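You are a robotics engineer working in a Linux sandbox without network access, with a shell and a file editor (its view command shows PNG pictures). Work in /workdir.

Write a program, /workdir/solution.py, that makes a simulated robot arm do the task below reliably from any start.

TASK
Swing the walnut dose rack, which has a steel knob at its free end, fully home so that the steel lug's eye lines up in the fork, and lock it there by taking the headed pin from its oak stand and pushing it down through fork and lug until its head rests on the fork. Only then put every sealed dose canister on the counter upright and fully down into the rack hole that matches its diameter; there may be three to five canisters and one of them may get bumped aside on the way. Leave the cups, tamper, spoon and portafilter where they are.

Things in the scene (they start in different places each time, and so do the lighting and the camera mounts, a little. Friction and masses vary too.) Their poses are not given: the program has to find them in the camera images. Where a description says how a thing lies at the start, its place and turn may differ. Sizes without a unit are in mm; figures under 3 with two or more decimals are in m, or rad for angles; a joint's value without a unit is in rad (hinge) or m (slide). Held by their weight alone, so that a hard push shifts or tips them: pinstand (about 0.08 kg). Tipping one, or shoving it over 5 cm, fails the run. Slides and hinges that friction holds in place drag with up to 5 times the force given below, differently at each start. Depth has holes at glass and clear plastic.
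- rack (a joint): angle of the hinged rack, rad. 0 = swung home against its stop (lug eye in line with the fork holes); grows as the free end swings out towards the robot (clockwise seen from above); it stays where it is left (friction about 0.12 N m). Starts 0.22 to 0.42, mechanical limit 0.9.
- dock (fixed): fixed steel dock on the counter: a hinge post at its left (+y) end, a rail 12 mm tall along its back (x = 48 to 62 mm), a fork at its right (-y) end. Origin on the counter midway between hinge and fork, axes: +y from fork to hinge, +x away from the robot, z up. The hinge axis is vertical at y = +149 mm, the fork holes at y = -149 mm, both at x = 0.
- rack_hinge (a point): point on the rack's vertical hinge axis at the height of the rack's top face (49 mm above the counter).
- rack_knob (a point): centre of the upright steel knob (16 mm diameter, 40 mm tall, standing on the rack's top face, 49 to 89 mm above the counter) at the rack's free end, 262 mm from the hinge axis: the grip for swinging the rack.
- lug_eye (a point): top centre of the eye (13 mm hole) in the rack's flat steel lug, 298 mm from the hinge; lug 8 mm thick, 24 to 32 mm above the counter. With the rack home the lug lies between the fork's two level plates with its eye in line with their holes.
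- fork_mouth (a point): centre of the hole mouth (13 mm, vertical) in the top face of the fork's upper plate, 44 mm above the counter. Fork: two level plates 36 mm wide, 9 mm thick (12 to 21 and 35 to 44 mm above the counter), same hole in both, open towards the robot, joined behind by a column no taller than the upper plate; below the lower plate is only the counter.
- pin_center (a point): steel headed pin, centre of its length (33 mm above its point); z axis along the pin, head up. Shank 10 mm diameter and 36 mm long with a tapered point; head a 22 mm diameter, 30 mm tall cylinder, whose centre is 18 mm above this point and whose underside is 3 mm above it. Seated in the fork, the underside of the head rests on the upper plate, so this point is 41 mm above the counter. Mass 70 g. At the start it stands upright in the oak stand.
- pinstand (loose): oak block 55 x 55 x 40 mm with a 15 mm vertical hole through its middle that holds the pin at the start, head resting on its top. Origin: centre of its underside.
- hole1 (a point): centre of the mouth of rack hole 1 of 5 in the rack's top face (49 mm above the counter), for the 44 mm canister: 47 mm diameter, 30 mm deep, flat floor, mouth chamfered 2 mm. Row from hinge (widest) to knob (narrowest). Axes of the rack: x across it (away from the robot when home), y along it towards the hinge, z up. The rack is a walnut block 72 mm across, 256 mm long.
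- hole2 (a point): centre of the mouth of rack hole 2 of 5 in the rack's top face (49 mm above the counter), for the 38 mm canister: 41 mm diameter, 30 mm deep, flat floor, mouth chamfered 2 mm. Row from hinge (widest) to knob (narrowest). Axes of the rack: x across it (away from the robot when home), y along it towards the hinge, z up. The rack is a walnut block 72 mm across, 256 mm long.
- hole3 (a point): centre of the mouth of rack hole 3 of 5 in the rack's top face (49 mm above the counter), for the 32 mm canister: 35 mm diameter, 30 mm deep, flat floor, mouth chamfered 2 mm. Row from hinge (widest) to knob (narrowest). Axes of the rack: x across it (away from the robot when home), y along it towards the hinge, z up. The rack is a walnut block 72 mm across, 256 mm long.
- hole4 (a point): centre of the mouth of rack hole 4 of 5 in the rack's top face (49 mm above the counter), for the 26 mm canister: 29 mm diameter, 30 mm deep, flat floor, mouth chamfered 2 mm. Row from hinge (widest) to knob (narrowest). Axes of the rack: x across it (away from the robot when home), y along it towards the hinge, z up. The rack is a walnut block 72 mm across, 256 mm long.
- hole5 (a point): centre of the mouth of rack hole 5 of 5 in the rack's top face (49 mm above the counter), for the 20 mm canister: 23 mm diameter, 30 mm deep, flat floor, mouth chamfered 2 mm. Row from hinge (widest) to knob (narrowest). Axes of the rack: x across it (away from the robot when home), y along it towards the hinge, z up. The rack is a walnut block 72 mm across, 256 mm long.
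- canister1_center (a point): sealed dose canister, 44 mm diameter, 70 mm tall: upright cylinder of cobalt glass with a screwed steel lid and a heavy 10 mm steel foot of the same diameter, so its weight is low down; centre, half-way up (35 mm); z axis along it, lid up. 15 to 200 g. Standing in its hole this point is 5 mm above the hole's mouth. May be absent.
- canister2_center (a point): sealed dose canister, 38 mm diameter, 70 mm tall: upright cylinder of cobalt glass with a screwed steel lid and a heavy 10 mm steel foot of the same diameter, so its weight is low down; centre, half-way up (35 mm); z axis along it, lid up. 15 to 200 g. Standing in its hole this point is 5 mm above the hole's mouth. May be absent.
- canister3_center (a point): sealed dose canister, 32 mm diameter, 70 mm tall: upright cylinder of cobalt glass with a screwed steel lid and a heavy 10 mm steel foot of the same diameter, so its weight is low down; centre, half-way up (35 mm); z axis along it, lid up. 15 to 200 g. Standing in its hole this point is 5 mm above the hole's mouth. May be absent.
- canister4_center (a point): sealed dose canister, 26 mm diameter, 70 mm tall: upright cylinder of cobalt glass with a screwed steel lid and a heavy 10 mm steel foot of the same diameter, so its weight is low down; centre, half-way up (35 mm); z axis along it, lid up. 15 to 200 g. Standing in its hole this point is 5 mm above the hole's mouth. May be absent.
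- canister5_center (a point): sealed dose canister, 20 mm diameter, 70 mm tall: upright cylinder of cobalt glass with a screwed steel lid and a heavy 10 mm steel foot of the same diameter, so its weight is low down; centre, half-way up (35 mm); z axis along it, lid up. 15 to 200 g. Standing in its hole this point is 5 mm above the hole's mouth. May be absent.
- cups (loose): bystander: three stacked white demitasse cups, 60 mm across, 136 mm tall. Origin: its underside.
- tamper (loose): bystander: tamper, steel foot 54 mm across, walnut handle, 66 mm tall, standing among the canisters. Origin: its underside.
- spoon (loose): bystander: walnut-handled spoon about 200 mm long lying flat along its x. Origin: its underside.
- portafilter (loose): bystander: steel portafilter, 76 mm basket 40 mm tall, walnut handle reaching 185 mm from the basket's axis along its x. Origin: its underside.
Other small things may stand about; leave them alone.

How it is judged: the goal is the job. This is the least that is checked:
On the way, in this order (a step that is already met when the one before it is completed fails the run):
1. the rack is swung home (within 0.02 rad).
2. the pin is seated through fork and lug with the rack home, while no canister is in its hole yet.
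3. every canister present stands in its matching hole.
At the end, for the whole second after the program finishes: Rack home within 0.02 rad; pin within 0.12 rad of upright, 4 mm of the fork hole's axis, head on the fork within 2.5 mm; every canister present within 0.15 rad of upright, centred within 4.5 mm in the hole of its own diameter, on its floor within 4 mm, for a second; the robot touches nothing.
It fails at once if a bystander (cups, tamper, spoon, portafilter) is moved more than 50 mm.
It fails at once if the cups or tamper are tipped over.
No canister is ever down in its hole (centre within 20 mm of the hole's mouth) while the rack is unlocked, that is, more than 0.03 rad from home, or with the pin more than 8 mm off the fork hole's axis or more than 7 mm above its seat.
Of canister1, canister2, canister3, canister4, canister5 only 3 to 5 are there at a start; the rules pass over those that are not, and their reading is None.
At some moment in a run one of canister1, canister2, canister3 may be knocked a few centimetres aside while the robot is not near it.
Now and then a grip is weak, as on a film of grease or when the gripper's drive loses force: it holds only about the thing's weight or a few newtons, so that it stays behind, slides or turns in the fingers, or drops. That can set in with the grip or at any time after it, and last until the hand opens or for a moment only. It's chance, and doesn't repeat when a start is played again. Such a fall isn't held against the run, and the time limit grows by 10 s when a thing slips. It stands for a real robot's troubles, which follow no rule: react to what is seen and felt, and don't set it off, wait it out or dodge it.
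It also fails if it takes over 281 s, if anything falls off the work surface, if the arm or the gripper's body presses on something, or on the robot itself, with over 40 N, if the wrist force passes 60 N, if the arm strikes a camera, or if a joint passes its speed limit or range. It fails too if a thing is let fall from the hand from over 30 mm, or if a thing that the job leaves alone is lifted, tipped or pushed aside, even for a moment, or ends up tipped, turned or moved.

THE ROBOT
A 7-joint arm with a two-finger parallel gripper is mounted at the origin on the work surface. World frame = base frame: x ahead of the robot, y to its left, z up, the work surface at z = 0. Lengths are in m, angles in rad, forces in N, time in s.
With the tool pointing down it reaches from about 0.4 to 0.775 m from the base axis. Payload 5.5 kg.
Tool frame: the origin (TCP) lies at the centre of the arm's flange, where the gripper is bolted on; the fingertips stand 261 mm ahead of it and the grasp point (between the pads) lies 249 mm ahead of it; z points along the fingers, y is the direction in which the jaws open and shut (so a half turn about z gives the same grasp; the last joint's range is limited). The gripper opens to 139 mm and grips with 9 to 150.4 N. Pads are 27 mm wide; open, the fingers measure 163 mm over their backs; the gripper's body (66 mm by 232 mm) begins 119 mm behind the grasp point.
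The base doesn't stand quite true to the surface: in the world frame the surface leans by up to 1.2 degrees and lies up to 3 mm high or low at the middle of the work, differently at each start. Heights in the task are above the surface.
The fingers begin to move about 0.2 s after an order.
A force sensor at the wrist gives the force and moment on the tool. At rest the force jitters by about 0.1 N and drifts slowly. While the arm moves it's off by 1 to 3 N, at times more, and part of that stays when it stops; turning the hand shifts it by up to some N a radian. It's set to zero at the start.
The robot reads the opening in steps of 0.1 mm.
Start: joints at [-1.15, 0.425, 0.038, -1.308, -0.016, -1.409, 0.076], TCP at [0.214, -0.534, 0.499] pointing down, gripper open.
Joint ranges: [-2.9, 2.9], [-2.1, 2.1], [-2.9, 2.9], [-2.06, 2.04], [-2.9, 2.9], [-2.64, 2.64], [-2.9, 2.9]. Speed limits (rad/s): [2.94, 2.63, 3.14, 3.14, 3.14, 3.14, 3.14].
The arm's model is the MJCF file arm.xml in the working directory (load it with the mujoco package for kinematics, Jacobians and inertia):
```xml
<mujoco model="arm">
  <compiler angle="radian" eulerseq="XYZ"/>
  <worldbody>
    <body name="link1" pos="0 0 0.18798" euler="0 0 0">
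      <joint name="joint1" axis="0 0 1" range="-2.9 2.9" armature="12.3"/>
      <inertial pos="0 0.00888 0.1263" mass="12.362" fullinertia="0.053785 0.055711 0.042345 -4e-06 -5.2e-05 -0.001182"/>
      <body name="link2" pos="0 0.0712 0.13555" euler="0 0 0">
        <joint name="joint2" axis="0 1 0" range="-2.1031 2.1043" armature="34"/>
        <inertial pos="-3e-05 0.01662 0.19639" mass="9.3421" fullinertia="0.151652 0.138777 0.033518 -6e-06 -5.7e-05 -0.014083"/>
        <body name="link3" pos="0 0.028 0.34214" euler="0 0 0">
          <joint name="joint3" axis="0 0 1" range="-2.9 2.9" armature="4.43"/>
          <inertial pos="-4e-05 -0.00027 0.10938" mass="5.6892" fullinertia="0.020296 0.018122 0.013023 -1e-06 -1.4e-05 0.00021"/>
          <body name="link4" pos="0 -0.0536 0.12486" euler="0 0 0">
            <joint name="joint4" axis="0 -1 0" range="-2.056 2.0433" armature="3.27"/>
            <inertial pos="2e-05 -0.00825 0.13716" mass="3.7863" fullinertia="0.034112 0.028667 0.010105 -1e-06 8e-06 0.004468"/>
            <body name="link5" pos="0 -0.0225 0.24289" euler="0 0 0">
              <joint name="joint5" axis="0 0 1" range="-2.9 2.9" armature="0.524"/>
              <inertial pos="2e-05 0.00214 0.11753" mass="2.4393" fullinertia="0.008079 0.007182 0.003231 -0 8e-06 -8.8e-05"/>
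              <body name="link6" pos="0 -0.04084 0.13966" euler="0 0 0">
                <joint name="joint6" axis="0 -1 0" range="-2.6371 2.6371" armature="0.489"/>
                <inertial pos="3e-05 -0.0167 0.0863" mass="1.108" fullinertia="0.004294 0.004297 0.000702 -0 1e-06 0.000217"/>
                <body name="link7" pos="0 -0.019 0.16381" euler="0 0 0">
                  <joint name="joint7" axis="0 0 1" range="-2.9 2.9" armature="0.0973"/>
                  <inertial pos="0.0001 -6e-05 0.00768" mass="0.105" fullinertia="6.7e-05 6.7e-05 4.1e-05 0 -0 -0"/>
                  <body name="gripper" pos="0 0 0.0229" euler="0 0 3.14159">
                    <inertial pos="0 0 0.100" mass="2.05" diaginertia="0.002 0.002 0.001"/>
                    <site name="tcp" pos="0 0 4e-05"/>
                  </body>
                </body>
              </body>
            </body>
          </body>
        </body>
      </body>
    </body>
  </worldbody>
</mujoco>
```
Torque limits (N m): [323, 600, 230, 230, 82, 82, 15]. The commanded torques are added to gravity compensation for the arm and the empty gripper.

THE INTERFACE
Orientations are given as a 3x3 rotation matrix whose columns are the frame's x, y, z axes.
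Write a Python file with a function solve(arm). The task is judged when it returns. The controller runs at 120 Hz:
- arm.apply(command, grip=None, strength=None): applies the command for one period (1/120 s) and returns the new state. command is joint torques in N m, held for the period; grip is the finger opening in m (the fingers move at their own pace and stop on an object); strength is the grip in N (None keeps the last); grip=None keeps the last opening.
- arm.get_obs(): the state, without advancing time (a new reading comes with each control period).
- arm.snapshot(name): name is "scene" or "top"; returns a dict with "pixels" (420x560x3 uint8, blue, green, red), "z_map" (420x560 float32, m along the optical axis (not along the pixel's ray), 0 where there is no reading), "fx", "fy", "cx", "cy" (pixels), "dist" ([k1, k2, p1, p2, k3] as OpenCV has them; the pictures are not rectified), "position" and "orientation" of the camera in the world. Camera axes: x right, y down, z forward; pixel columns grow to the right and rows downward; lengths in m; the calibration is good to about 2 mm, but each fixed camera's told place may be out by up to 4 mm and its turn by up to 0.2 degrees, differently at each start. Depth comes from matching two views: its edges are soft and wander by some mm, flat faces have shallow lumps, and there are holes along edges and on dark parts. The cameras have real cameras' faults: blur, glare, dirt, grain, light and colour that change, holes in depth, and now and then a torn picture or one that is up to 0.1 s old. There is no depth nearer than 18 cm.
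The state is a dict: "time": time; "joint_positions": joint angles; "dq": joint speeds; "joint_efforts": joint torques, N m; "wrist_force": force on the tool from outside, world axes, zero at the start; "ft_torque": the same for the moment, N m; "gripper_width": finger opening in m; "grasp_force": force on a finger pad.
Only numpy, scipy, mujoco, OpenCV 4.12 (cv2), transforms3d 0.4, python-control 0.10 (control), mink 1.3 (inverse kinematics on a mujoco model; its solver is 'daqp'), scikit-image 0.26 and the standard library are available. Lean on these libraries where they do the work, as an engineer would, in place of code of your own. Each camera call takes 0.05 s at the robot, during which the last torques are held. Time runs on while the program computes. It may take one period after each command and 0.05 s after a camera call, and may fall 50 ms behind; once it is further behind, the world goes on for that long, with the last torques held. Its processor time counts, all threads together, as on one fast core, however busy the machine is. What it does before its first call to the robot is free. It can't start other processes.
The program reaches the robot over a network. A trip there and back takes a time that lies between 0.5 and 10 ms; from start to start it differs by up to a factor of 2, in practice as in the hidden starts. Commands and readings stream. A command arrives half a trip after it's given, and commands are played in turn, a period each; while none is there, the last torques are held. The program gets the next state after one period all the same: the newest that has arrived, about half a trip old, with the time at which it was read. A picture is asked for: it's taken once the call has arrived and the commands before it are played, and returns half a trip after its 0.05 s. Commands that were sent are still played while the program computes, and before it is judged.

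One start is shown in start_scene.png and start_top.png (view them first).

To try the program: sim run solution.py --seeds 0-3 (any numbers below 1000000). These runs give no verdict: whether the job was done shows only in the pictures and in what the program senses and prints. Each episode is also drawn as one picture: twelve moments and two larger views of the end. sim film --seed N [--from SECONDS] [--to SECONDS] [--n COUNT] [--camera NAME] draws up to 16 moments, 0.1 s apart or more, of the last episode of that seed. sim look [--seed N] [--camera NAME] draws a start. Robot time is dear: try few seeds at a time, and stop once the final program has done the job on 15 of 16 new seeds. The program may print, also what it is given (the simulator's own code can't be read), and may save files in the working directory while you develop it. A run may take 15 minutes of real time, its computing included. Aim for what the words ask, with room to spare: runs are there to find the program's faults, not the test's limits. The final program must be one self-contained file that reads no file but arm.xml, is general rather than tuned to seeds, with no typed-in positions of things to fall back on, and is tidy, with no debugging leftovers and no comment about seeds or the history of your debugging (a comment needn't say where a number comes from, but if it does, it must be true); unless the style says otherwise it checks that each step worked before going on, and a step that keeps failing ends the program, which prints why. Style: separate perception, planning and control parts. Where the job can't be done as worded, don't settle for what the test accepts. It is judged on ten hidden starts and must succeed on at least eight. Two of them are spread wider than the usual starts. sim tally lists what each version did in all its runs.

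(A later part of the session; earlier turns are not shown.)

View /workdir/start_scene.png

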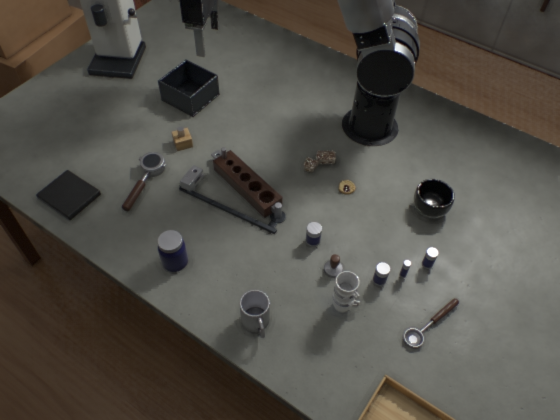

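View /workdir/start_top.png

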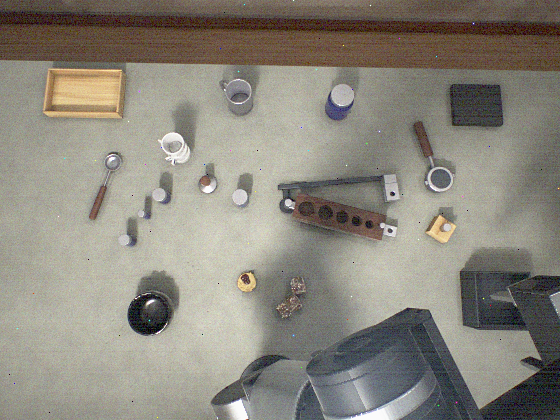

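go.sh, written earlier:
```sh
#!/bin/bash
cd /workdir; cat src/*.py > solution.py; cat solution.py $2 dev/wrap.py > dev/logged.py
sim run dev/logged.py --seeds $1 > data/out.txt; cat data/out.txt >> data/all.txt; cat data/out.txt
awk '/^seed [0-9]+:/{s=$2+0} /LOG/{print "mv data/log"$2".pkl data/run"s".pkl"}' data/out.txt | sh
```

```bash
cd /workdir && cat src/b_perc.py && cat dev/t4.py dev/lk.py
```

```bash
cd /workdir && cat src/e_job.py; cat dev/cap.py dev/ends.py dev/go.sh
```

```text
# ---------------------------------------------------------------------------------------------
# Perception
# ---------------------------------------------------------------------------------------------

CELL = 0.002
GRID_CORNER = np.array([0.16, -0.62])
GRID = np.moveaxis(np.mgrid[:370, :620], 0, -1) * CELL + GRID_CORNER
WORK_MIDDLE = np.array([np.mean(REACH), 0.0, 0.0])


def cell_of(xy):
    index = np.rint((np.asarray(xy) - GRID_CORNER) / CELL).astype(int)
    index = np.clip(index, 0, np.array(GRID.shape[:2]) - 1)
    return index[..., 0], index[..., 1]


def ring(count):
    return heading(np.linspace(0, 2 * np.pi, count, endpoint=False)).T


def median_of(images, valid=None):
    """Per pixel, the mean of the middle half of the valid readings; 0 where there are none."""
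    images = np.asarray(images, np.float32)
    valid = np.ones(images.shape, bool) if valid is None else valid
    ordered = np.sort(np.where(valid, images, np.float32(1e9)), 0)
    count = valid.sum(0, dtype=np.int8)
    rank = np.arange(len(images), dtype=np.int8).reshape(-1, *[1] * count.ndim)
    trim = (count + 1) // 4
    middle = (rank >= trim) & (rank < count - trim)
    return (ordered * middle).sum(0) / np.maximum(count - 2 * trim, 1)


class View:
    """A burst of pictures from one camera, merged and expressed in the counter frame."""

    def __init__(self, shots, frame, shift=(0.0, 0.0)):
        shot = shots[0]
        self.matrix = np.array([[shot["fx"], 0, shot["cx"]], [0, shot["fy"], shot["cy"]], [0, 0, 1]])
        self.rotation = frame.rotation.T @ shot["orientation"]
        self.position = frame.rotation.T @ (shot["position"] - frame.origin) + np.r_[shift, 0]

        depths = np.array([s["z_map"] for s in shots])
        depth = median_of(depths, depths > 0)
        colour = median_of([s["pixels"] for s in shots])
        if np.any(shot["dist"]):
            maps = cv2.initUndistortRectifyMap(self.matrix, np.asarray(shot["dist"]), None,
                                               self.matrix, depth.shape[::-1], cv2.CV_32FC1)
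            depth = cv2.remap(depth, *maps, cv2.INTER_NEAREST)
            colour = cv2.remap(colour, *maps, cv2.INTER_LINEAR)
        calm = cv2.medianBlur(colour, 3)
        self.colour = np.where(np.abs(colour - calm) > 60, calm, colour)
        self.slopes = [cv2.Scharr(self.colour, cv2.CV_32F, *order, scale=1 / 32)
                       for order in ((1, 0), (0, 1))]

        depth = depth.ravel()[self._nearest_reading(depth)]
        rows, columns = np.indices(depth.shape)
        pixels = np.stack([columns, rows, np.ones_like(rows)], -1)
        self.rays = (pixels @ (self.rotation @ np.linalg.inv(self.matrix)).T).astype(np.float32)
        self.plane = self._fit_counter(self.position + self.rays[::4, ::4] * depth[::4, ::4, None])

        # Depth has a scale error: stretch each ray until the counter it sees lies at z = 0.
        normal = np.r_[-self.plane[:2], 1]
        seen = (self.plane[2] - normal @ self.position) / (self.rays @ normal)
        depth = depth * (-self.position[2] / self.rays[..., 2]) / seen
        self.points = (self.position + self.rays * depth[..., None]).astype(np.float32)
        self.height = np.ascontiguousarray(self.points[..., 2])

    @staticmethod
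    def _nearest_reading(depth):
        index = ndimage.distance_transform_edt(depth == 0, return_distances=False, return_indices=True)
        return np.ravel_multi_index(index, depth.shape)

    @staticmethod
    def _fit_counter(points):
        """Coefficients (a, b, c) of the counter, z = a x + b y + c."""
        offset = np.abs(points - WORK_MIDDLE)
        points = points[np.all(offset < [0.25, 0.5, 0.04], -1)]
        if len(points) < 300:
            raise Failure("the counter cannot be seen")
        terms = at_height(points[:, :2], 1.0)
        keep = np.ones(len(points), bool)
        for _ in range(8):
            plane = np.linalg.lstsq(terms[keep], points[keep, 2], rcond=None)[0]
            error = np.abs(terms @ plane - points[:, 2])
            keep = error < 3 * np.median(error[keep])
        return plane

    def project(self, points):
        image = (points - self.position) @ (self.rotation @ self.matrix.T)
        return (image[..., :2] / image[..., 2:]).astype(np.float32)

    def sample(self, image, points):
        """The image's values where the points are seen."""
        pixels = self.project(points)
        values = cv2.remap(image, pixels.reshape(-1, pixels.shape[-2], 2), None, cv2.INTER_LINEAR,
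                           borderMode=cv2.BORDER_REPLICATE)
        return values.reshape(pixels.shape[:-1] + image.shape[2:])

    def edge_strength(self, points, tangents):
        """How well an outline follows edges in the picture, as a mean over its points."""
        along = self.project(points + 0.002 * tangents) - self.project(points)
        along /= np.linalg.norm(along, axis=-1, keepdims=True)
        across = (self.sample(self.slopes[0], points) * along[..., 1:]
                  - self.sample(self.slopes[1], points) * along[..., :1])
        return np.log1p(np.sqrt(np.mean(across ** 2, -1)) / 4).mean(-1)

    def window(self, xy, radius, top):
        """The slice of the picture that holds an upright cylinder."""
        rim = xy + radius * ring(8)
        pixels = self.project(np.r_[at_height(rim, 0.0), at_height(rim, top)])
        low = np.maximum(pixels.min(0).astype(int), 0)
        high = np.maximum(pixels.max(0).astype(int) + 2, 0)
        return slice(low[1], high[1]), slice(low[0], high[0])

    def crossings(self, window, top, base=0.0):
        """Where a window's rays cross 14 evenly spaced levels, from `top` down to `base`."""
        rays = self.rays[window]
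        levels = np.linspace(top, base, 14, endpoint=False)[:, None, None, None]
        return self.position[:2] + rays[..., :2] * (levels - self.position[2]) / rays[..., 2:]

    def silhouette(self, thing, margin):
        """Window and mask of the pixels that show an Upright, grown by a margin."""
        window = self.window(thing.xy, thing.diameter / 2 + margin + 0.003, thing.top)
        distance = np.linalg.norm(self.crossings(window, thing.top) - thing.xy, axis=-1).min(0)
        return window, distance < thing.diameter / 2 + margin

    def tint(self, points, xy):
        """Red minus blue at the points, as a share of brightness, against the counter around xy."""
        around = self.sample(self.colour, at_height(xy + 0.06 * ring(32), 0.0))
        colour = self.sample(self.colour, points) / np.maximum(np.median(around, 0), 1)
        return (colour[..., 2] - colour[..., 0]) / (colour[..., 2] + colour[..., 0] + 0.1)


def counter_frame(shots):
    """The counter's lean, from depth. Its height is left to be found by touch."""
    plane = View(shots, Frame(np.eye(3), np.zeros(3))).plane
    rotation = Rotation.align_vectors([np.r_[-plane[:2], 1]], [[0, 0, 1]])[0].as_matrix()
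    return Frame(rotation, WORK_MIDDLE - rotation @ WORK_MIDDLE)


def circle(xy, radius, z, count=20):
    """Points and tangents of a level circle."""
    spokes = ring(count)
    return at_height(xy + radius * spokes, z), at_height(spokes[:, ::-1] * [-1, 1], 0.0)


def line(start, end, z, count):
    """Points and tangents of a level line."""
    direction = (end - start) / np.linalg.norm(end - start)
    return at_height(np.linspace(start, end, count), z), at_height(np.tile(direction, (count, 1)), 0.0)


def rack_relief(arm, across):
    """Height of the rack's top face and holes at rack coordinates."""
    block = (np.abs(across) < RACK_WIDTH / 2) & (arm > RACK_ARM) & (arm < RACK_ARM + RACK_LENGTH)
    height = RACK_TOP * block
    for hole_arm, radius in zip(HOLE_ARMS, HOLE_RADII):
        height[np.hypot(arm - hole_arm, across) < radius] = HOLE_FLOOR
    height[np.hypot(arm, across) < POST_DIAMETER / 2] = RACK_TOP
    return height


def rack_outline(rack):
    near, far, side = RACK_ARM, RACK_ARM + RACK_LENGTH, RACK_WIDTH / 2
    parts = [circle(rack.point(arm), radius + 0.0005, RACK_TOP - 0.001)
             for arm, radius in zip(HOLE_ARMS, HOLE_RADII)]
    parts += [circle(rack.point(KNOB_ARM), KNOB_DIAMETER / 2, KNOB_TOP, 12),
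              circle(rack.point(EYE_ARM), EYE_RADIUS, LUG_TOP, 12),
              circle(rack.hinge, POST_DIAMETER / 2, POST_TOP, 16)]
    for y in (-side, side):
        parts.append(line(rack.point(near, y), rack.point(far, y), RACK_TOP, 40))
        for arm in (near, far):
            parts.append(line(rack.point(arm, y / 2), rack.point(arm, y), RACK_TOP, 6))
    return [np.concatenate(p) for p in zip(*parts)]


def dock_outline(rack):
    dock = replace(rack, angle=rack.home)
    parts = [circle(dock.fork, EYE_RADIUS, FORK_TOP, 30)]
    parts += [line(dock.point(0.05, y), dock.point(0.26, y), RAIL_TOP, 15) for y in RAIL_SPAN]
    parts += [line(dock.point(EYE_ARM - FORK_WIDTH / 2, y), dock.point(EYE_ARM + FORK_WIDTH / 2, y),
                   FORK_TOP, 10) for y in FORK_SPAN]
    return [np.concatenate(p) for p in zip(*parts)]


def search_rack(view):
    """Rough pose of the rack, by matching its relief against the depth picture."""
    step = 2 * CELL
    relief = np.pad(np.clip(view.sample(view.height, at_height(GRID[::2, ::2], RACK_TOP)), 0, RACK_TOP),
                    ((0, 20), (0, 0)))
    patch = np.moveaxis(np.mgrid[-44:45, -44:45], 0, -1) * step
    middle = RACK_ARM + RACK_LENGTH / 2
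    best = (np.inf, None)
    for angle in np.arange(-1.2, 0.65, 0.04) - np.pi / 2:
        arm, across = Rack(-middle * heading(angle), angle, angle).local(patch)
        mask = ((np.abs(arm - middle) < RACK_LENGTH / 2 + 0.015)
                & (np.abs(across) < RACK_WIDTH / 2 + 0.015)).astype(np.float32)
        cost = cv2.matchTemplate(relief, rack_relief(arm, across).astype(np.float32),
                                 cv2.TM_SQDIFF, mask=mask) / mask.sum()
        index = np.unravel_index(cost.argmin(), cost.shape)
        if cost[index] < best[0]:
            centre = GRID_CORNER + (np.array(index) + 44) * step
            best = (cost[index], Rack(centre - middle * heading(angle), angle, angle))
    if np.sqrt(best[0]) > 0.018:
        raise Failure("the rack cannot be found")
    return best[1]


def fit_rack(view, rack):
    """Refine the rack's pose: first on depth, then on the sharper edges of the colour picture."""
    def moved(base, millimetres):
        x, y, swing = millimetres / 1000
        angle = base.angle + swing / 0.15
        return replace(base, hinge=base.point(0.15) + [x, y] - 0.15 * heading(angle), angle=angle)

    def best(cost, size):
        simplex = np.r_[np.zeros((1, 3)), size * np.eye(3)]
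        return optimize.minimize(cost, np.zeros(3), method="Nelder-Mead",
                                 options=dict(initial_simplex=simplex, xatol=0.1, fatol=1.0)).x

    arm, across = np.mgrid[-0.02:0.29:0.003, -0.051:0.052:0.003]
    model = ndimage.gaussian_filter(rack_relief(arm, across), 1.2)

    def depth_cost(x):
        seen = view.sample(view.height, at_height(moved(rack, x).point(arm, across), RACK_TOP))
        return np.mean((np.clip(seen, 0, RACK_TOP) - model) ** 2)

    rough = moved(rack, best(depth_cost, 4.0))
    return moved(rough, best(lambda x: 0.003 * x @ x
                             - view.edge_strength(*rack_outline(moved(rough, x))), 1.5))


def fit_home(view, rack):
    """Heading of the fork hole from the hinge, from the fork and the rail."""
    fork = np.meshgrid(EYE_ARM + np.linspace(-0.012, 0.012, 5), np.linspace(-0.016, 0.056, 25))
    rail = np.linspace(0.05, 0.25, 30)

    def relief(home):
        plate = view.sample(view.height, at_height(rack.point(*fork, home), FORK_TOP))
        bar = view.sample(view.height, at_height(rack.point(rail, np.mean(RAIL_SPAN), home), RAIL_TOP))
        return -np.abs(plate - FORK_TOP).mean() + 0.3 * np.minimum(bar, RAIL_TOP).mean()

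    rough = max(rack.angle + np.arange(-0.05, 0.9, 0.004), key=relief)
    if relief(rough) < -0.015:
        raise Failure("the fork cannot be found")
    return max(rough + np.arange(-0.025, 0.025, 0.001),
               key=lambda home: view.edge_strength(*dock_outline(replace(rack, home=home)))
               - 500 * (home - rough) ** 2)


def fit_cylinder(view, xy, top, base=0.0):
    """Fit an upright cylinder to the depth picture above `base`. Returns it and the misfit."""
    window = view.window(xy, 0.045, top)
    crossings, seen = view.crossings(window, top, base), np.maximum(view.height[window] - base, 0)

    def model(x, pixels):
        inside = 0.5 + 0.5 * np.tanh((x[2] / 2 - np.linalg.norm(pixels - x[:2], axis=-1)) / 0.004)
        return (top - base) * np.maximum.accumulate(inside).mean(0)

    def residual(x, pixels, heights):
        """Neighbours may rise above the model, so that counts for little once it is large."""
        error = model(x, pixels) - heights
        return np.where(error > 0, error, 0.012 * np.tanh(error / 0.012))

    x = np.r_[xy, 0.030]
    for _ in range(3):
        near = np.linalg.norm(crossings - x[:2], axis=-1).min(0) < x[2] / 2 + 0.01
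        if not near.any():
            return Upright(x[:2], x[2], top), np.inf
        pixels, heights = crossings[:, near], seen[near]
        x = optimize.least_squares(residual, x, args=(pixels, heights), x_scale=0.01, xtol=2e-4, max_nfev=10).x
    body = model(x, pixels) > 0.25 * (top - base)
    misfit = np.sqrt(np.mean((model(x, pixels) - heights)[body] ** 2)) if body.any() else np.inf
    return Upright(x[:2], x[2], top), misfit


def sharpen(views, thing, diameters):
    """Refine a cylinder found in depth on the edges of its top and sides in the colour pictures."""
    offsets = np.mgrid[-7:8, -7:8].reshape(2, -1).T * 0.0008
    best = (-np.inf, thing)
    for diameter in diameters[np.abs(diameters - thing.diameter) < 0.008]:
        score = -0.12 * np.sum((offsets / 0.004) ** 2, 1) - 0.1 * ((diameter - thing.diameter) / 0.004) ** 2
        for view in views:
            points, tangents = circle(thing.xy, diameter / 2, thing.top, 24)
            sight = thing.xy - view.position[:2]
            if np.linalg.norm(sight) > 0.4 * view.position[2]:
                side = sight[::-1] * [-1, 1] / np.linalg.norm(sight) * diameter / 2
                flanks = [[*(thing.xy + sign * side), thing.top - drop]
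                          for sign in (-1, 1) for drop in np.linspace(0.012, 0.028, 6)]
                points = np.r_[points, flanks]
                tangents = np.r_[tangents, np.tile([0, 0, 1], (len(flanks), 1))]
            if np.median(view.sample(view.height, points)) < thing.top + 0.01:
                score = score + view.edge_strength(points + at_height(offsets, 0.0)[:, None], tangents)
        if score.max() > best[0]:
            best = (score.max(), Upright(thing.xy + offsets[score.argmax()], diameter, thing.top))
    return best[1]


def on_fixture(rack, xy, margin):
    """Whether points lie on the rack or the fork."""
    arm, across = rack.local(xy)
    on_rack = ((np.abs(across) < RACK_WIDTH / 2 + margin) & (arm > RACK_ARM - margin)
               & (arm < RACK_ARM + RACK_LENGTH + margin))
    arm, across = rack.local(xy, rack.home)
    on_fork = ((np.abs(arm - EYE_ARM) < FORK_WIDTH / 2 + margin)
               & (across > FORK_SPAN[0] - margin) & (across < FORK_SPAN[1] + margin))
    return on_rack | on_fork | (np.hypot(arm, across) < POST_DIAMETER / 2 + margin)


def find_peaks(view, rack):
    """Places in reach where something about as tall as a canister stands on the counter."""
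    relief = ndimage.gaussian_filter(view.sample(view.height, at_height(GRID, CANISTER_HEIGHT)), 1.5)
    found = []
    for index in peak_local_max(relief, min_distance=5, threshold_abs=0.042):
        xy = GRID[tuple(index)]
        if (relief[tuple(index)] < 0.082 and not on_fixture(rack, xy, 0.005)
                and REACH[0] - 0.06 < np.linalg.norm(xy) < REACH[1] + 0.04):
            found.append(xy)
    return found


def brownness(views, thing):
    """Positive for the tamper's walnut handle, negative for a steel lid above cobalt glass."""
    evidence = []
    for view in views:
        cap = at_height(thing.xy + 0.004 * ring(8), thing.top - 0.003)
        if np.median(view.sample(view.height, cap)) > thing.top + 0.015:
            continue
        evidence.append(np.median(view.tint(cap, thing.xy)))
        sight = view.position[:2] - thing.xy
        if np.linalg.norm(sight) > 0.4 * view.position[2]:
            front = thing.xy + sight / np.linalg.norm(sight) * thing.diameter / 2
            wall = at_height(np.tile(front, (8, 1)), np.linspace(0.02, 0.045, 8))
            evidence.append(np.median(view.tint(wall, thing.xy)))
    return sum(evidence)


def is_tamper(views, thing):
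    skirt = views[0].sample(views[0].height, at_height(thing.xy + 0.021 * ring(24), 0.012))
    wide_foot = thing.diameter < 0.033 and np.percentile(skirt, 25) > 0.0065
    return brownness(views, thing) + 0.12 * wide_foot > 0.08


def as_pin(views, xy):
    """The pin's head, if what stands at xy is the pin in its stand."""
    view = views[0]
    if np.median(view.sample(view.height, at_height(xy + 0.02 * ring(16), STAND_TOP))) < 0.025:
        return None
    head, misfit = fit_cylinder(view, xy, STAND_TOP + HEAD_HEIGHT, STAND_TOP)
    shoulder, beyond = (view.sample(view.height, at_height(head.xy + radius * ring(32), STAND_TOP))
                        for radius in (0.020, 0.052))
    if (misfit < 0.006 and abs(head.diameter - HEAD_DIAMETER) < 0.008 and np.median(beyond) < 0.015
            and np.mean(np.abs(shoulder - STAND_TOP) < 0.012) > 0.7):
        return sharpen(views, head, np.array([HEAD_DIAMETER]))
    return None


def as_canister(views, xy):
    """The canister, if what stands at xy is one."""
    thing, misfit = fit_cylinder(views[0], xy, CANISTER_HEIGHT)
    if misfit > 0.0065 + 0.15 * thing.diameter or not 0.014 < thing.diameter < 0.051:
        return None
    thing = sharpen(views, thing, DIAMETERS)
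    return None if is_tamper(views, thing) else thing


def canister_on_rack(views, rack):
    """A canister that was left standing on the rack's top face, if there is one."""
    view, top = views[0], RACK_TOP + CANISTER_HEIGHT
    xy = rack.point(*np.mgrid[RACK_ARM:RACK_ARM + RACK_LENGTH:CELL, -RACK_WIDTH / 2:RACK_WIDTH / 2:CELL])
    lid = view.sample(view.height, at_height(xy, top)) > top - 0.018
    if lid.sum() < 15:
        return None
    return sharpen(views, fit_cylinder(view, xy[lid].mean(0), top, KNOB_TOP)[0], DIAMETERS)


def paint(heights, thing):
    near = tuple(slice(max(i - 20, 0), i + 21) for i in cell_of(thing.xy))
    inside = np.linalg.norm(GRID[near] - thing.xy, axis=-1) < thing.diameter / 2
    heights[near] = np.maximum(heights[near], thing.top * inside)


def height_map(view, leave_out):
    """Height of whatever stands on each cell of GRID, without the given Uprights."""
    robot = ndimage.maximum_filter(view.height, 9) > 0.2
    keep = (cv2.blur(view.height, (3, 3)) > 0.006) & ~robot
    for thing in leave_out:
        window, mask = view.silhouette(thing, 0.008)
        keep[window] &= ~mask
    points = view.points[keep]
    heights = np.zeros(GRID.shape[:2], np.float32)
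    np.maximum.at(heights, cell_of(points[:, :2]), points[:, 2])
    return cv2.morphologyEx(heights, cv2.MORPH_CLOSE, np.ones((3, 3), np.uint8))


def stands_at(view, xy, top):
    """Whether something at least 20 mm wide ends at about `top` at xy."""
    return -0.02 < view.sample(view.height, at_height(xy + 0.004 * ring(8), top)).mean() - top < 0.012


def survey(views, rack):
    """Find the loose parts and map the obstacles. `views` are from the top and scene cameras."""
    canisters, pin = [], None

    def known(xy):
        return any(np.linalg.norm(xy - c.xy) < c.diameter / 2 + 0.004 for c in canisters)

    for xy in find_peaks(views[0], rack):
        if known(xy):
            continue
        if head := as_pin(views, xy):
            pin = head
        elif (canister := as_canister(views, xy)) and not known(canister.xy):
            canisters.append(canister)

    seated = [Upright(rack.point(arm), diameter, HOLE_FLOOR + CANISTER_HEIGHT)
              for arm, diameter in zip(HOLE_ARMS, DIAMETERS)]
    seated.append(Upright(rack.fork, HEAD_DIAMETER, FORK_TOP + HEAD_HEIGHT))
    present = [stands_at(views[0], thing.xy, thing.top) for thing in seated]
    if stray := canister_on_rack(views, rack):
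        canisters.append(stray)
        present = [there and np.linalg.norm(thing.xy - stray.xy) > (thing.diameter + stray.diameter) / 2 - 0.003
                   for thing, there in zip(seated, present)]

    clutter = height_map(views[0], canisters)
    clutter[on_fixture(rack, GRID, 0.008)] = 0
    clutter[on_fixture(rack, GRID, 0.002)] = RACK_TOP
    paint(clutter, Upright(rack.point(KNOB_ARM), KNOB_DIAMETER, KNOB_TOP))
    paint(clutter, Upright(rack.hinge, POST_DIAMETER, POST_TOP))
    for thing, there in zip(seated, present):
        if there:
            paint(clutter, thing)
    if pin:
        distance = np.linalg.norm(GRID - pin.xy, axis=-1)
        clutter[(distance < STAND_WIDTH / 2) | ((distance < STAND_WIDTH * 0.7) & (clutter > STAND_TOP))] = STAND_TOP
    return Survey(canisters, pin, present[:-1], present[-1], clutter, views)


def has_moved(before, now, thing):
    """Whether a camera now sees past the place where it saw the thing before."""
    window, mask = before.silhouette(thing, -0.002)
    was, seen = before.height[window], now.height[window]
    mask &= (was > thing.top / 2) & (seen < thing.top + 0.02)
    return mask.sum() > 10 and np.mean((seen < was - 0.022)[mask]) > 0.15


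def fit_fallen(view, known, seed, diameter, is_pin):
    """Fit a lying canister or pin to the depth picture near `seed`. Returns it and the misfit."""
    length = PIN_LENGTH if is_pin else CANISTER_HEIGHT
    along, across = np.mgrid[-0.046:0.047:CELL, -0.032:0.033:CELL]
    radius = np.where(is_pin & (along < length / 2 - HEAD_HEIGHT), SHANK_DIAMETER, diameter) / 2
    inside = (np.abs(along) < length / 2) & (np.abs(across) < radius)
    model = ndimage.gaussian_filter(inside * (diameter / 2 + np.sqrt(np.abs(radius ** 2 - across ** 2))), 1.7)

    def misfit(x):
        xy = seed + x[:2] / 100 + along[..., None] * heading(x[2]) + across[..., None] * heading(x[2] + np.pi / 2)
        error = view.sample(view.height, at_height(xy, diameter / 2)) - model
        return np.sqrt(np.mean(np.where(known[cell_of(xy)], np.minimum(error, 0), error) ** 2))

    starts = sorted(([x, y, angle] for x in (-1, 0, 1) for y in (-1, 0, 1)
                     for angle in np.linspace(0, 2 * np.pi, 16, endpoint=False)), key=lambda x: misfit(np.array(x)))
    best = min((optimize.minimize(misfit, start, method="Nelder-Mead", options=dict(
        initial_simplex=start + np.r_[np.zeros((1, 3)), np.diag([0.5, 0.5, 0.2])], xatol=0.01, fatol=1.0))
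        for start in starts[:3]), key=lambda result: result.fun)
    return Fallen(seed + best.x[:2] / 100, best.x[2], diameter, length), best.fun / np.sqrt(np.mean(model ** 2))


def lid_first(views, canister):
    """Settle which end of a lying canister is the lid: its steel band is longer than the foot's."""
    half, radius = canister.length / 2, canister.diameter / 2
    turn = np.linspace(-0.6, 0.6, 7)

    def hoops(thing, stations):
        side = heading(thing.angle + np.pi / 2)
        xy = (thing.xy + np.multiply.outer(stations, heading(thing.angle))[:, None]
              + np.multiply.outer(radius * np.sin(turn), side))
        tangents = at_height(np.multiply.outer(np.cos(turn), side), -np.sin(turn))
        return at_height(xy, radius * (1 + np.cos(turn))), tangents

    def agreement(thing):
        glass = np.linspace(FOOT_HEIGHT - half, half - LID_HEIGHT, 12)
        steel = np.r_[glass[0] - [0.003, 0.006], glass[-1] + [0.003, 0.006]]
        score = -0.2 * np.sum(((thing.xy - canister.xy) / 0.004) ** 2)
        for view in views:
            score += view.edge_strength(*hoops(thing, [-half, half])).sum()
            score += 10 * (view.tint(hoops(thing, steel)[0], thing.xy).mean()
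                           - view.tint(hoops(thing, glass)[0], thing.xy).mean())
        return score

    return max((replace(canister, xy=canister.xy + shift * heading(canister.angle), angle=canister.angle + flip)
                for flip in (0, np.pi) for shift in np.linspace(-0.008, 0.008, 17)), key=agreement)


def find_fallen(scene, earlier, diameters, is_pin):
    """The canister or pin that lies where an earlier look showed bare counter."""
    known = ndimage.maximum_filter(earlier.clutter, 5) > 0.007
    blobs, count = ndimage.label((scene.clutter > 0.011) & ~known)
    fits = []
    for blob in (blobs == label for label in range(1, count + 1)):
        seed, height = GRID[blob].mean(0), scene.clutter[blob].max()
        if blob.sum() * CELL ** 2 > 1.5e-4 and REACH[0] - 0.05 < np.linalg.norm(seed) < REACH[1]:
            fits += [fit_fallen(scene.views[0], known, seed, diameter, is_pin)
                     for diameter in diameters if abs(diameter - height) < 0.009]
    thing, misfit = min(fits, key=lambda fit: fit[1], default=(None, np.inf))
    if misfit > 0.55:
        raise Failure(f"{'the pin' if is_pin else 'a canister'} is missing and cannot be found")
    return thing if is_pin else lid_first(scene.views, thing)


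import sys;sys.path.insert(0,'dev')
from lk import *
import time
k=Kinematics()
for z in (.02,.056,.19):
  o=[]
  for r in (.36,.38,.39,.40,.41,.42,.43,.77,.79,.8,.82):
    q=np.array([0,.5,0,-1.4,0,-1.2,0.]);p=hand_pose([r,0],z,-np.pi/2)
    for i in range(200):q=q+np.clip(k.towards(q,p)-q,-.05,.05)
    e=k.pose(q);o.append((r,round(1e3*np.linalg.norm(e[:3]-p[:3]),1),round(np.degrees(np.arccos(min(1,-k.data.site_xmat[0][8]))),1)))
  print(z,[tuple(map(float,x)) for x in o])
acc=[];rej=[]
def rep(V,r,tag):
    t=time.process_time();s=survey(V,r);t=time.process_time()-t
    o=[]
    for xy in find_peaks(V[0],r):
        u,m=fit_cylinder(V[0],xy,.07)
        if m<.016 and .013<u.diameter:o.append('%.0f/%.1f/%.2f'%(u.diameter*1e3,m*1e3,brownness(V,u)))
    print(tag,[round(c.diameter*1e3) for c in s.canisters],s.pin is not None,' '.join(o),'%.2f'%t)
for i in range(20):
    d=pickle.load(open(f'data/cap{i}.pkl','rb'));B=[(0,0,d['top']),(0,0,d['scene'])];f,r,sh=setup(B);r=fit_rack(View(d['top'],f),search_rack(View(d['top'],f)));r.home=fit_home(View(d['top'],f),r)
    rep([View(d['top'][:5],f),View(d['scene'][:5],f,sh)],r,i)
for sd in (11,12,14):
    B=bursts(sd);f,r,sh=setup(B)
    for k in range(2,len(B)):
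        if B[k][1]=='top':rep([View(B[k][2],f),View(B[k+1][2],f,sh)],r,(sd,int(B[k][0])))
import pickle,glob,sys
exec(''.join(open(f).read() for f in sorted(glob.glob('src/*.py'))))
def bursts(seed):
    S=sum((pickle.load(open(f,'rb')) for f in sorted(glob.glob(f'data/run{seed}/S*.pkl'))),[]);B=[]
    for t,n,r in S:
        if B and B[-1][:2]==(t,n):B[-1][2].append(r)
        else:B.append((t,n,[r]))
    return B
def setup(B):
    f=counter_frame(B[0][2][:3]);top=View(B[0][2],f);r=fit_rack(top,search_rack(top));r.home=fit_home(top,r)
    sh=r.point(.15)-fit_rack(View(B[1][2],f),r).point(.15);r.angle=r.home
    return f,r,sh
def pic(v,s=2):
    hc=cv2.applyColorMap(np.clip((v.height+.01)/.11*255,0,255).astype(np.uint8),cv2.COLORMAP_TURBO)
    return np.hstack([cv2.resize(a[80:320,70:490],None,fx=s,fy=s,interpolation=cv2.INTER_CUBIC) for a in (v.colour.astype(np.uint8),hc)])
if __name__=='__main__':
    B=bursts(sys.argv[1]);f,r,sh=setup(B);o=[]
    for T in sys.argv[2:]:
        k=min((k for k in range(len(B)) if B[k][1]=='top'),key=lambda k:abs(B[k][0]-float(T)))
        V=[View(B[k][2],f),View(B[k+1][2],f,sh)];o+=[pic(V[0]),pic(V[1])]
        for xy in find_peaks(V[0],r):
            u,m=fit_cylinder(V[0],xy,.07)
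            if m<.02:print(xy,u,m,brownness(V,u))
    cv2.imwrite('data/g.png',np.vstack(o))
```

```text
# ---------------------------------------------------------------------------------------------
# The job
# ---------------------------------------------------------------------------------------------

ATTEMPTS = 6
CANISTER_HANG = CANISTER_HEIGHT - GRIP_DEPTH   # from the grasp point down to the load's lower end
PIN_HANG = PIN_LENGTH - GRIP_DEPTH
HOVER = TIP_LENGTH + 0.007                     # of the grasp point above a thing's top


class Job:
    def __init__(self, arm):
        self.arm = arm
        self.robot = Robot(arm)
        start = self.robot.target
        aside = np.hypot(*start[:2]) * heading(np.arctan2(start[1], start[0]) + np.copysign(0.18, start[1]))
        self.lookout = hand_pose(aside, start[2], start[3])
        self.camera_frame = self.scene_shift = self.rack = self.first_look = None
        self.scene = None            # the last look, for as long as nothing has been touched
        self.canister_count = 3      # the fewest there can be, until more are seen
        self.seated = set()          # holes whose canister was felt to stand on the floor
        self.last_hole = None        # the hole that a canister was last taken to
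        self.pin_seated = self.alarmed = False

    def run(self):
        self.attempt("find the rack", self.find_rack)
        self.attempt("feel for the rack", self.calibrate)
        self.attempt("swing the rack home", self.swing_home)
        self.repeat("lock the rack", self.lock, ATTEMPTS)
        self.repeat("load a canister", self.load, len(DIAMETERS) + ATTEMPTS)
        self.say(f"done: the rack is locked and holds {len(self.seated)} canisters")

    def attempt(self, name, step):
        for _ in range(ATTEMPTS):
            try:
                return step()
            except Failure as failure:
                self.say(f"could not {name}: {failure}")
                self.scene = None
        raise Stuck(f"could not {name} in {ATTEMPTS} attempts")

    def repeat(self, name, step, rounds):
        if not any(self.attempt(name, step) for _ in range(rounds)):
            raise Stuck(f"tried to {name} {rounds} times and it is still not finished")

    def say(self, message):
        print(f"{self.robot.time:6.1f} s  {message}")

    # Looking

    def shots(self, camera, count):
        self.robot.rest()
        return [self.arm.snapshot(camera) for _ in range(count)]

    def look(self):
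        """Survey the counter, with the arm out of the cameras' way."""
        if self.scene is None:
            xy = self.lookout[:2]
            self.robot.travel(hand_pose(xy, self.lookout[2], self.robot.nearest_yaw(xy, self.lookout[3])))
            self.scene = survey([View(self.shots("top", 5), self.camera_frame),
                                 View(self.shots("scene", 5), self.camera_frame, self.scene_shift)], self.rack)
            self.first_look = self.first_look or self.scene
            self.canister_count = max(self.canister_count, len(self.scene.canisters) + len(self.seated))
        return self.scene

    def check_unmoved(self, scene):
        """Make sure that no canister was knocked since the look. The look after an alarm is trusted."""
        now = View(self.shots("scene", 3), self.camera_frame, self.scene_shift)
        self.alarmed = not self.alarmed and any(has_moved(scene.views[1], now, c) for c in scene.canisters)
        if self.alarmed:
            raise Failure("a canister has moved")

    def find_rack(self):
        """Set up the counter frame, find the rack and line the scene camera up with the top one."""
        top_shots, scene_shots = self.shots("top", 7), self.shots("scene", 5)
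        self.camera_frame = counter_frame(top_shots[:3])
        top, scene = View(top_shots, self.camera_frame), View(scene_shots, self.camera_frame)
        self.rack = fit_rack(top, search_rack(top))
        self.rack.home = fit_home(top, self.rack)
        self.scene_shift = self.rack.point(0.15) - fit_rack(scene, self.rack).point(0.15)
        self.robot.adopt_frame(self.camera_frame)
        self.say(f"found the rack {self.rack.home - self.rack.angle:.2f} rad from home")

    # Feeling

    def hover(self, xy, z, yaw, opening):
        """Bring the empty hand to a place above a thing."""
        robot = self.robot
        self.scene, robot.opening = None, opening
        pose = hand_pose(xy, z, robot.nearest_yaw(xy, yaw))
        if np.linalg.norm(xy - robot.target[:2]) > 0.02 or robot.target[4]:
            robot.travel(pose)
        else:
            robot.follow(pose, 0.12)
        robot.open(opening)

    def straddle(self, offset, name):
        """Move the open fingers in around a thing."""
        start = self.robot.target
        self.robot.tare()
        if not self.robot.slide(offset, 0.035, 3.5):
            self.robot.follow(start, 0.08)
            raise Failure(f"the fingers met something on the way to {name}")

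    def feel_top(self, xy, top, yaw, margin):
        """Press the shut fingers on a thing. Returns how much higher than `top` it ends up."""
        robot = self.robot
        self.hover(xy, top + TIP_LENGTH + margin, yaw, 0.0)
        robot.tare()
        touched = robot.press(top + TIP_LENGTH - 0.012, 8.0, 0.018, top + TIP_LENGTH + 0.008)
        excess = robot.position[2] - TIP_LENGTH - top
        robot.move_z(robot.target[2] + 0.012)
        if not touched:
            raise Failure("nothing was felt under the fingers")
        return excess

    def feel_side(self, post, yaw, depth, name):
        """Close the jaws on a fixed Upright. Returns its offset along them from where it was seen."""
        robot = self.robot
        self.hover(post.xy, post.top + HOVER, yaw, post.diameter + 0.032)
        self.straddle([0, 0, TIP_LENGTH - HOVER - depth], name)
        robot.tare()
        width = robot.squeeze(LIGHT_GRIP, give=0.002)
        offset = (robot.position[:2] - post.xy) @ heading(yaw) * heading(yaw)
        robot.release()
        robot.move_z(post.top + HOVER)
        if abs(width - post.diameter) > 0.003:
            raise Failure(f"{name} was not between the fingers")
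        return np.r_[offset, 0]

    def calibrate(self):
        """Take out the cameras' error of some millimetres by feeling the knob and the hinge post."""
        robot, rack = self.robot, self.rack
        knob = Upright(rack.point(KNOB_ARM), KNOB_DIAMETER, KNOB_TOP)
        post = Upright(rack.hinge, POST_DIAMETER, POST_TOP)
        robot.shift_frame([0, 0, self.feel_top(knob.xy, knob.top, rack.angle, 0.014)])
        robot.shift_frame(self.feel_side(knob, rack.angle, 0.02, "the knob"))
        robot.shift_frame(self.feel_side(post, rack.angle + np.pi / 2, 0.009, "the hinge post"))
        error = robot.kinematics.frame.origin - self.camera_frame.origin
        self.say(f"touch corrects the cameras by {np.round(1000 * error, 1)} mm")

    # The rack

    def swing_home(self):
        robot, rack = self.robot, self.rack
        self.hover(rack.point(KNOB_ARM), KNOB_TOP + HOVER, rack.angle + np.pi / 2, KNOB_DIAMETER + 0.024)
        self.straddle([0, 0, -HOVER - GRIP_DEPTH], "the knob")
        robot.tare()
        stopped = (abs(robot.squeeze(KNOB_GRIP) - KNOB_DIAMETER) < 0.002
                   and robot.swing(rack.hinge, KNOB_ARM, rack.home)
                   and abs(robot.width - KNOB_DIAMETER) < 0.002)
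        felt = np.arctan2(*(robot.position[:2] - rack.hinge)[::-1])
        robot.release()
        robot.move_z(KNOB_TOP + HOVER)

        rack.angle = felt
        top = self.look().views[0]
        seen = fit_rack(top, rack if stopped else search_rack(top)).angle
        if not stopped or max(abs(felt - rack.home), abs(seen - felt)) > 0.03:
            rack.angle, self.first_look = seen, None
            raise Failure("it was not felt and seen at its stop")
        self.say("the rack is home")
        rack.home = felt

    # Picking and placing

    def pick(self, scene, thing, diameters, name):
        """Centre a standing thing between the fingers and grip it. Returns its diameter."""
        robot = self.robot
        grasp = plan_grasp(scene, thing)
        if grasp.clearance < 0.001:
            raise Failure(f"there is no room for the fingers beside {name}")
        self.hover(thing.xy, thing.top + HOVER + 0.03, grasp.yaws[0], thing.diameter + 2 * JAW_GAP)
        if thing is not scene.pin:
            self.check_unmoved(scene)
        for turn, yaw in enumerate(grasp.yaws):
            if turn:
                robot.release()
            if turn and grasp.room_to_turn:
                robot.follow(hand_pose(thing.xy, robot.target[2], robot.nearest_yaw(thing.xy, yaw)), 0.1)
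            else:
                robot.move_z(thing.top + HOVER)
                if turn:
                    self.hover(thing.xy, thing.top + HOVER, yaw, robot.opening)
                self.straddle([0, 0, -HOVER - GRIP_DEPTH], name)
            diameter = self.grip(diameters, name, firmly=yaw == grasp.yaws[-1])
        return diameter

    def grip(self, diameters, name, firmly=True):
        """Close on what is between the fingers. Returns which of the diameters it has."""
        robot = self.robot
        opening = robot.width
        for _ in range(ATTEMPTS):
            width = robot.squeeze(FIRM_GRIP if firmly else LIGHT_GRIP)
            error = np.abs(np.asarray(diameters) - PAD_GIVE - width)
            if error.min() < 0.0024 and not (firmly and robot.grip_is_weak):
                return diameters[error.argmin()]
            robot.release((opening - width) / 2)
            if error.min() >= 0.0024:
                raise Failure(f"the fingers closed to {1000 * width:.1f} mm instead of on {name}")
            self.say(f"the grip on {name} is weak: gripping again")
        raise Failure(f"the grip on {name} stays weak")

    def set_down(self, z):
        """Lower the load until it bears on something, with the grasp point near z, and let go."""
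        self.robot.tare()
        self.robot.press(z - 0.002, 3.0, 0.02)
        self.robot.release()

    def carry(self, heights, goal, yaw, size, hang, stands_anywhere):
        """Take a load, `size` across, to above `goal`. If the grip weakens, put it down where that is safe."""
        robot = self.robot
        start, width = robot.target, robot.width
        robot.rest()
        path = plan_carry(heights, start[:2], goal, size, hang)
        yaws = np.linspace(start[3], yaw, len(path))
        poses = np.c_[path, yaws, np.zeros(len(path))]
        robot.tare()

        def lost():
            return robot.width < width - 0.003

        def struck(limit):
            return np.linalg.norm(robot.force) > limit

        def trouble():
            return lost() or struck(12) or robot.grip_is_weak

        if robot.move_z(path[0, 2], 0.08, trouble) and robot.follow(poses[1:], 0.15, trouble):
            return
        if not lost():
            at_start = np.linalg.norm(robot.target[:2] - start[:2]) < 0.002
            if at_start or (stands_anywhere and is_free(heights, robot.target[:2], size / 2 + 0.005)):
                self.set_down(start[2] if at_start else hang)
                raise Failure("the grip weakened or the load caught, so it was put down")
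            self.say("the load is unsteady and there is no place to put it down: going on")
            poses = poses[np.linalg.norm(path - robot.target[:3], axis=1).argmin():]
            if not robot.grip_is_weak:
                poses[:, 2] += 0.015
            robot.follow(poses[-max(len(poses) - 1, 1):], 0.12, lambda: lost() or struck(25))
        if lost():
            robot.hold(0.5)
            raise Failure("the load slipped out of the hand")
        if np.linalg.norm(robot.target[:2] - goal) > 0.005:
            raise Stuck("something is in the load's way")

    def insert(self, xy, mouth, seat, short=0.0):
        """Lower the load into a hole and let go, `short` above its seat at the most.

        `mouth` and `seat` are the heights of the grasp point when it enters and when it is down.
        Returns whether it was felt to come to rest at its seat.
        """
        robot = self.robot
        width, borne = robot.width, False
        for offset in search_pattern():
            robot.tare()
            if not robot.slide(np.r_[xy + offset - robot.target[:2], 0], 0.015, 4.0):
                break
            borne = robot.press(seat + short - 0.0025, 6.0, 0.022, seat + short + 0.004, give=0.002)
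            if not borne or robot.position[2] < mouth - 0.008:
                break
            robot.move_z(robot.position[2] + 0.004)
        else:
            raise Stuck("the load does not go into its hole")
        if robot.width < width - 0.003:
            raise Failure("the load slipped out of the hand")
        seated = borne and abs(robot.position[2] - seat) < 0.002
        robot.release()
        robot.withdraw(GRIP_DEPTH + HOVER)
        return seated

    def across(self, xy):
        """The yaw that puts the fingers on either side of the row of holes."""
        return self.robot.nearest_yaw(xy, self.rack.home + np.pi / 2)

    def push_down(self, xy, top, name):
        """Press on something that stands in its hole, and check that it is fully down."""
        excess = self.feel_top(xy, top, self.rack.home + np.pi / 2, 0.035)
        if abs(excess) > 0.002:
            raise Failure(f"{name} stands {1000 * excess:.1f} mm above its seat")

    def lock(self):
        """Do the next thing towards seating the pin. Returns True once it is seen to be there."""
        scene, rack = self.look(), self.rack
        if scene.pinned and self.pin_seated:
            self.say("the rack is locked")
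            return True
        seated = False
        if scene.pin and not scene.pinned:
            self.pick(scene, scene.pin, [HEAD_DIAMETER], "the pin")
            self.carry(obstacles(scene, scene.pin), rack.fork, self.across(rack.fork), HEAD_DIAMETER, PIN_HANG, False)
            seated = self.insert(rack.fork, FORK_TOP + PIN_HANG, FORK_TOP + PIN_HANG - SHANK_LENGTH)
        elif not scene.pinned:
            self.recover_pin(scene)
        if not seated:
            self.push_down(rack.fork, FORK_TOP + HEAD_HEIGHT, "the pin")
        self.pin_seated = True
        return False

    def load(self):
        """Do the next thing towards loading the rack. Returns True once it is seen to be full."""
        scene, rack = self.look(), self.rack
        if not scene.pinned:
            raise Failure("the pin is not seen in the fork")
        filled = set(np.flatnonzero(scene.filled))
        empty = [d for hole, d in enumerate(DIAMETERS) if hole not in self.seated]
        clear = all(canister.top == CANISTER_HEIGHT for canister in scene.canisters)
        if clear and filled - self.seated:
            if filled - self.seated != {self.last_hole}:
                raise Failure("something stands in a hole that it was not meant for")
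            hole, seated = self.last_hole, False
        elif scene.canisters and empty:
            canister = easiest_canister(scene)
            diameter = self.pick(scene, canister, empty, "the canister")
            hole = self.last_hole = np.argmin(np.abs(DIAMETERS - diameter))
            goal = rack.point(HOLE_ARMS[hole])
            self.carry(obstacles(scene, canister), goal, self.across(goal), diameter, CANISTER_HANG, True)
            seated = self.insert(goal, RACK_TOP + CANISTER_HANG, HOLE_FLOOR + CANISTER_HANG)
        elif len(self.seated) < self.canister_count and empty:
            self.recover_canister(scene, empty)
            return False
        elif filled != self.seated:
            raise Failure("a canister that was put in its hole is not seen there")
        else:
            return True
        if not seated:
            self.push_down(rack.point(HOLE_ARMS[hole]), HOLE_FLOOR + CANISTER_HEIGHT, "the canister")
        self.seated.add(hole)
        self.say(f"the {1000 * DIAMETERS[hole]:.0f} mm canister stands in hole {hole + 1}")
        return False

    # Things that fell over

    def stand_up(self, scene, thing, stand=None):
        """Grip a fallen thing with a leaning hand and turn it upright, laying it elsewhere first if need be.

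        Returns the pose at which it would rest on the counter, or on `stand`.
        """
        robot, name = self.robot, "the fallen part"
        heights = without_fallen(scene, self.first_look, thing)
        self.scene = None
        poses = plan_righting(heights, thing, robot.kinematics.can_follow, stand)
        if poses is None:
            pick, put, width, robot.opening, poses = plan_relaying(heights, thing, robot.kinematics.can_follow, stand)
            robot.travel(pick + [0, 0, 0.045, 0, 0])
            self.straddle([0, 0, -0.045], name)
            self.grip([width], name)
            self.carry(heights, put[:2], put[3], thing.length + 0.01, pick[2], True)
            self.set_down(put[2])
        reach, grip, lifted, turned, held = poses
        robot.opening = thing.diameter + 3 * JAW_GAP
        robot.travel(reach)
        self.straddle(grip[:3] - reach[:3], name)
        self.grip([thing.diameter], name)
        robot.follow(lifted, 0.1)
        robot.follow(turned, 0.12)
        if robot.width < thing.diameter - 0.004:
            raise Failure(f"{name} slipped out of the hand")
        return held

    def recover_pin(self, scene):
        """Put the fallen pin into the fork, short of its seat: the leaning fingers are in the way."""
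        self.say("the pin has fallen")
        pin = find_fallen(scene, self.first_look, [HEAD_DIAMETER], is_pin=True)
        held = self.stand_up(scene, pin, np.r_[self.rack.fork, FORK_TOP - SHANK_LENGTH])
        self.robot.move_z(held[2] + SHANK_LENGTH + 0.015)
        self.insert(held[:2], held[2] + SHANK_LENGTH, held[2], short=0.009)

    def recover_canister(self, scene, diameters):
        self.say("a canister has fallen")
        canister = find_fallen(scene, self.first_look, diameters, is_pin=False)
        self.set_down(self.stand_up(scene, canister)[2] - 0.008)
        self.robot.withdraw(0.05)


def solve(arm):
    job = Job(arm)
    gc.disable()   # a collection in mid-motion would stall the servo
    try:
        job.run()
    except Stuck as reason:
        job.say(f"stopped: {reason}")
    finally:
        gc.enable()
import numpy as np, pickle
def solve(arm):
    arm.apply(np.zeros(7))
    out={n:[arm.snapshot(n) for i in range(7)] for n in ('top','scene')}
    i=int(out['top'][0]['position'][0]*1e8)%100000
    pickle.dump(out,open(f'/workdir/data/raw{i}.pkl','wb'))
    print('saved',i)
import cv2,glob,sys,numpy as np,os
rows=[]
for s in sys.argv[1:]:
    im=cv2.imread(max(glob.glob(f'pics/film_*_{s}.png'),key=os.path.getmtime))
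    a=cv2.resize(im[:225,:300][10:200,10:290],None,fx=2,fy=2,interpolation=cv2.INTER_CUBIC)[:378]
    r=np.hstack([a,cv2.resize(im[675:,600:][20:398,20:580],(560,378)),cv2.resize(im[675:,:600][100:352,50:550],None,fx=1.5,fy=1.5,interpolation=cv2.INTER_CUBIC)])
    cv2.putText(r,s,(5,30),0,1,(0,255,255),2);rows.append(r)
cv2.imwrite('data/g.png',np.vstack(rows))
#!/bin/bash
cd /workdir; cat src/*.py > solution.py; cat solution.py $2 dev/wrap.py > dev/logged.py
sim run dev/logged.py --seeds $1 > data/out.txt; cat data/out.txt >> data/all.txt; cat data/out.txt
awk '/^seed [0-9]+:/{s=$2+0} /LOG/{print "rm -rf data/run"s"; mv data/log"$2" data/run"s}' data/out.txt | sh
```

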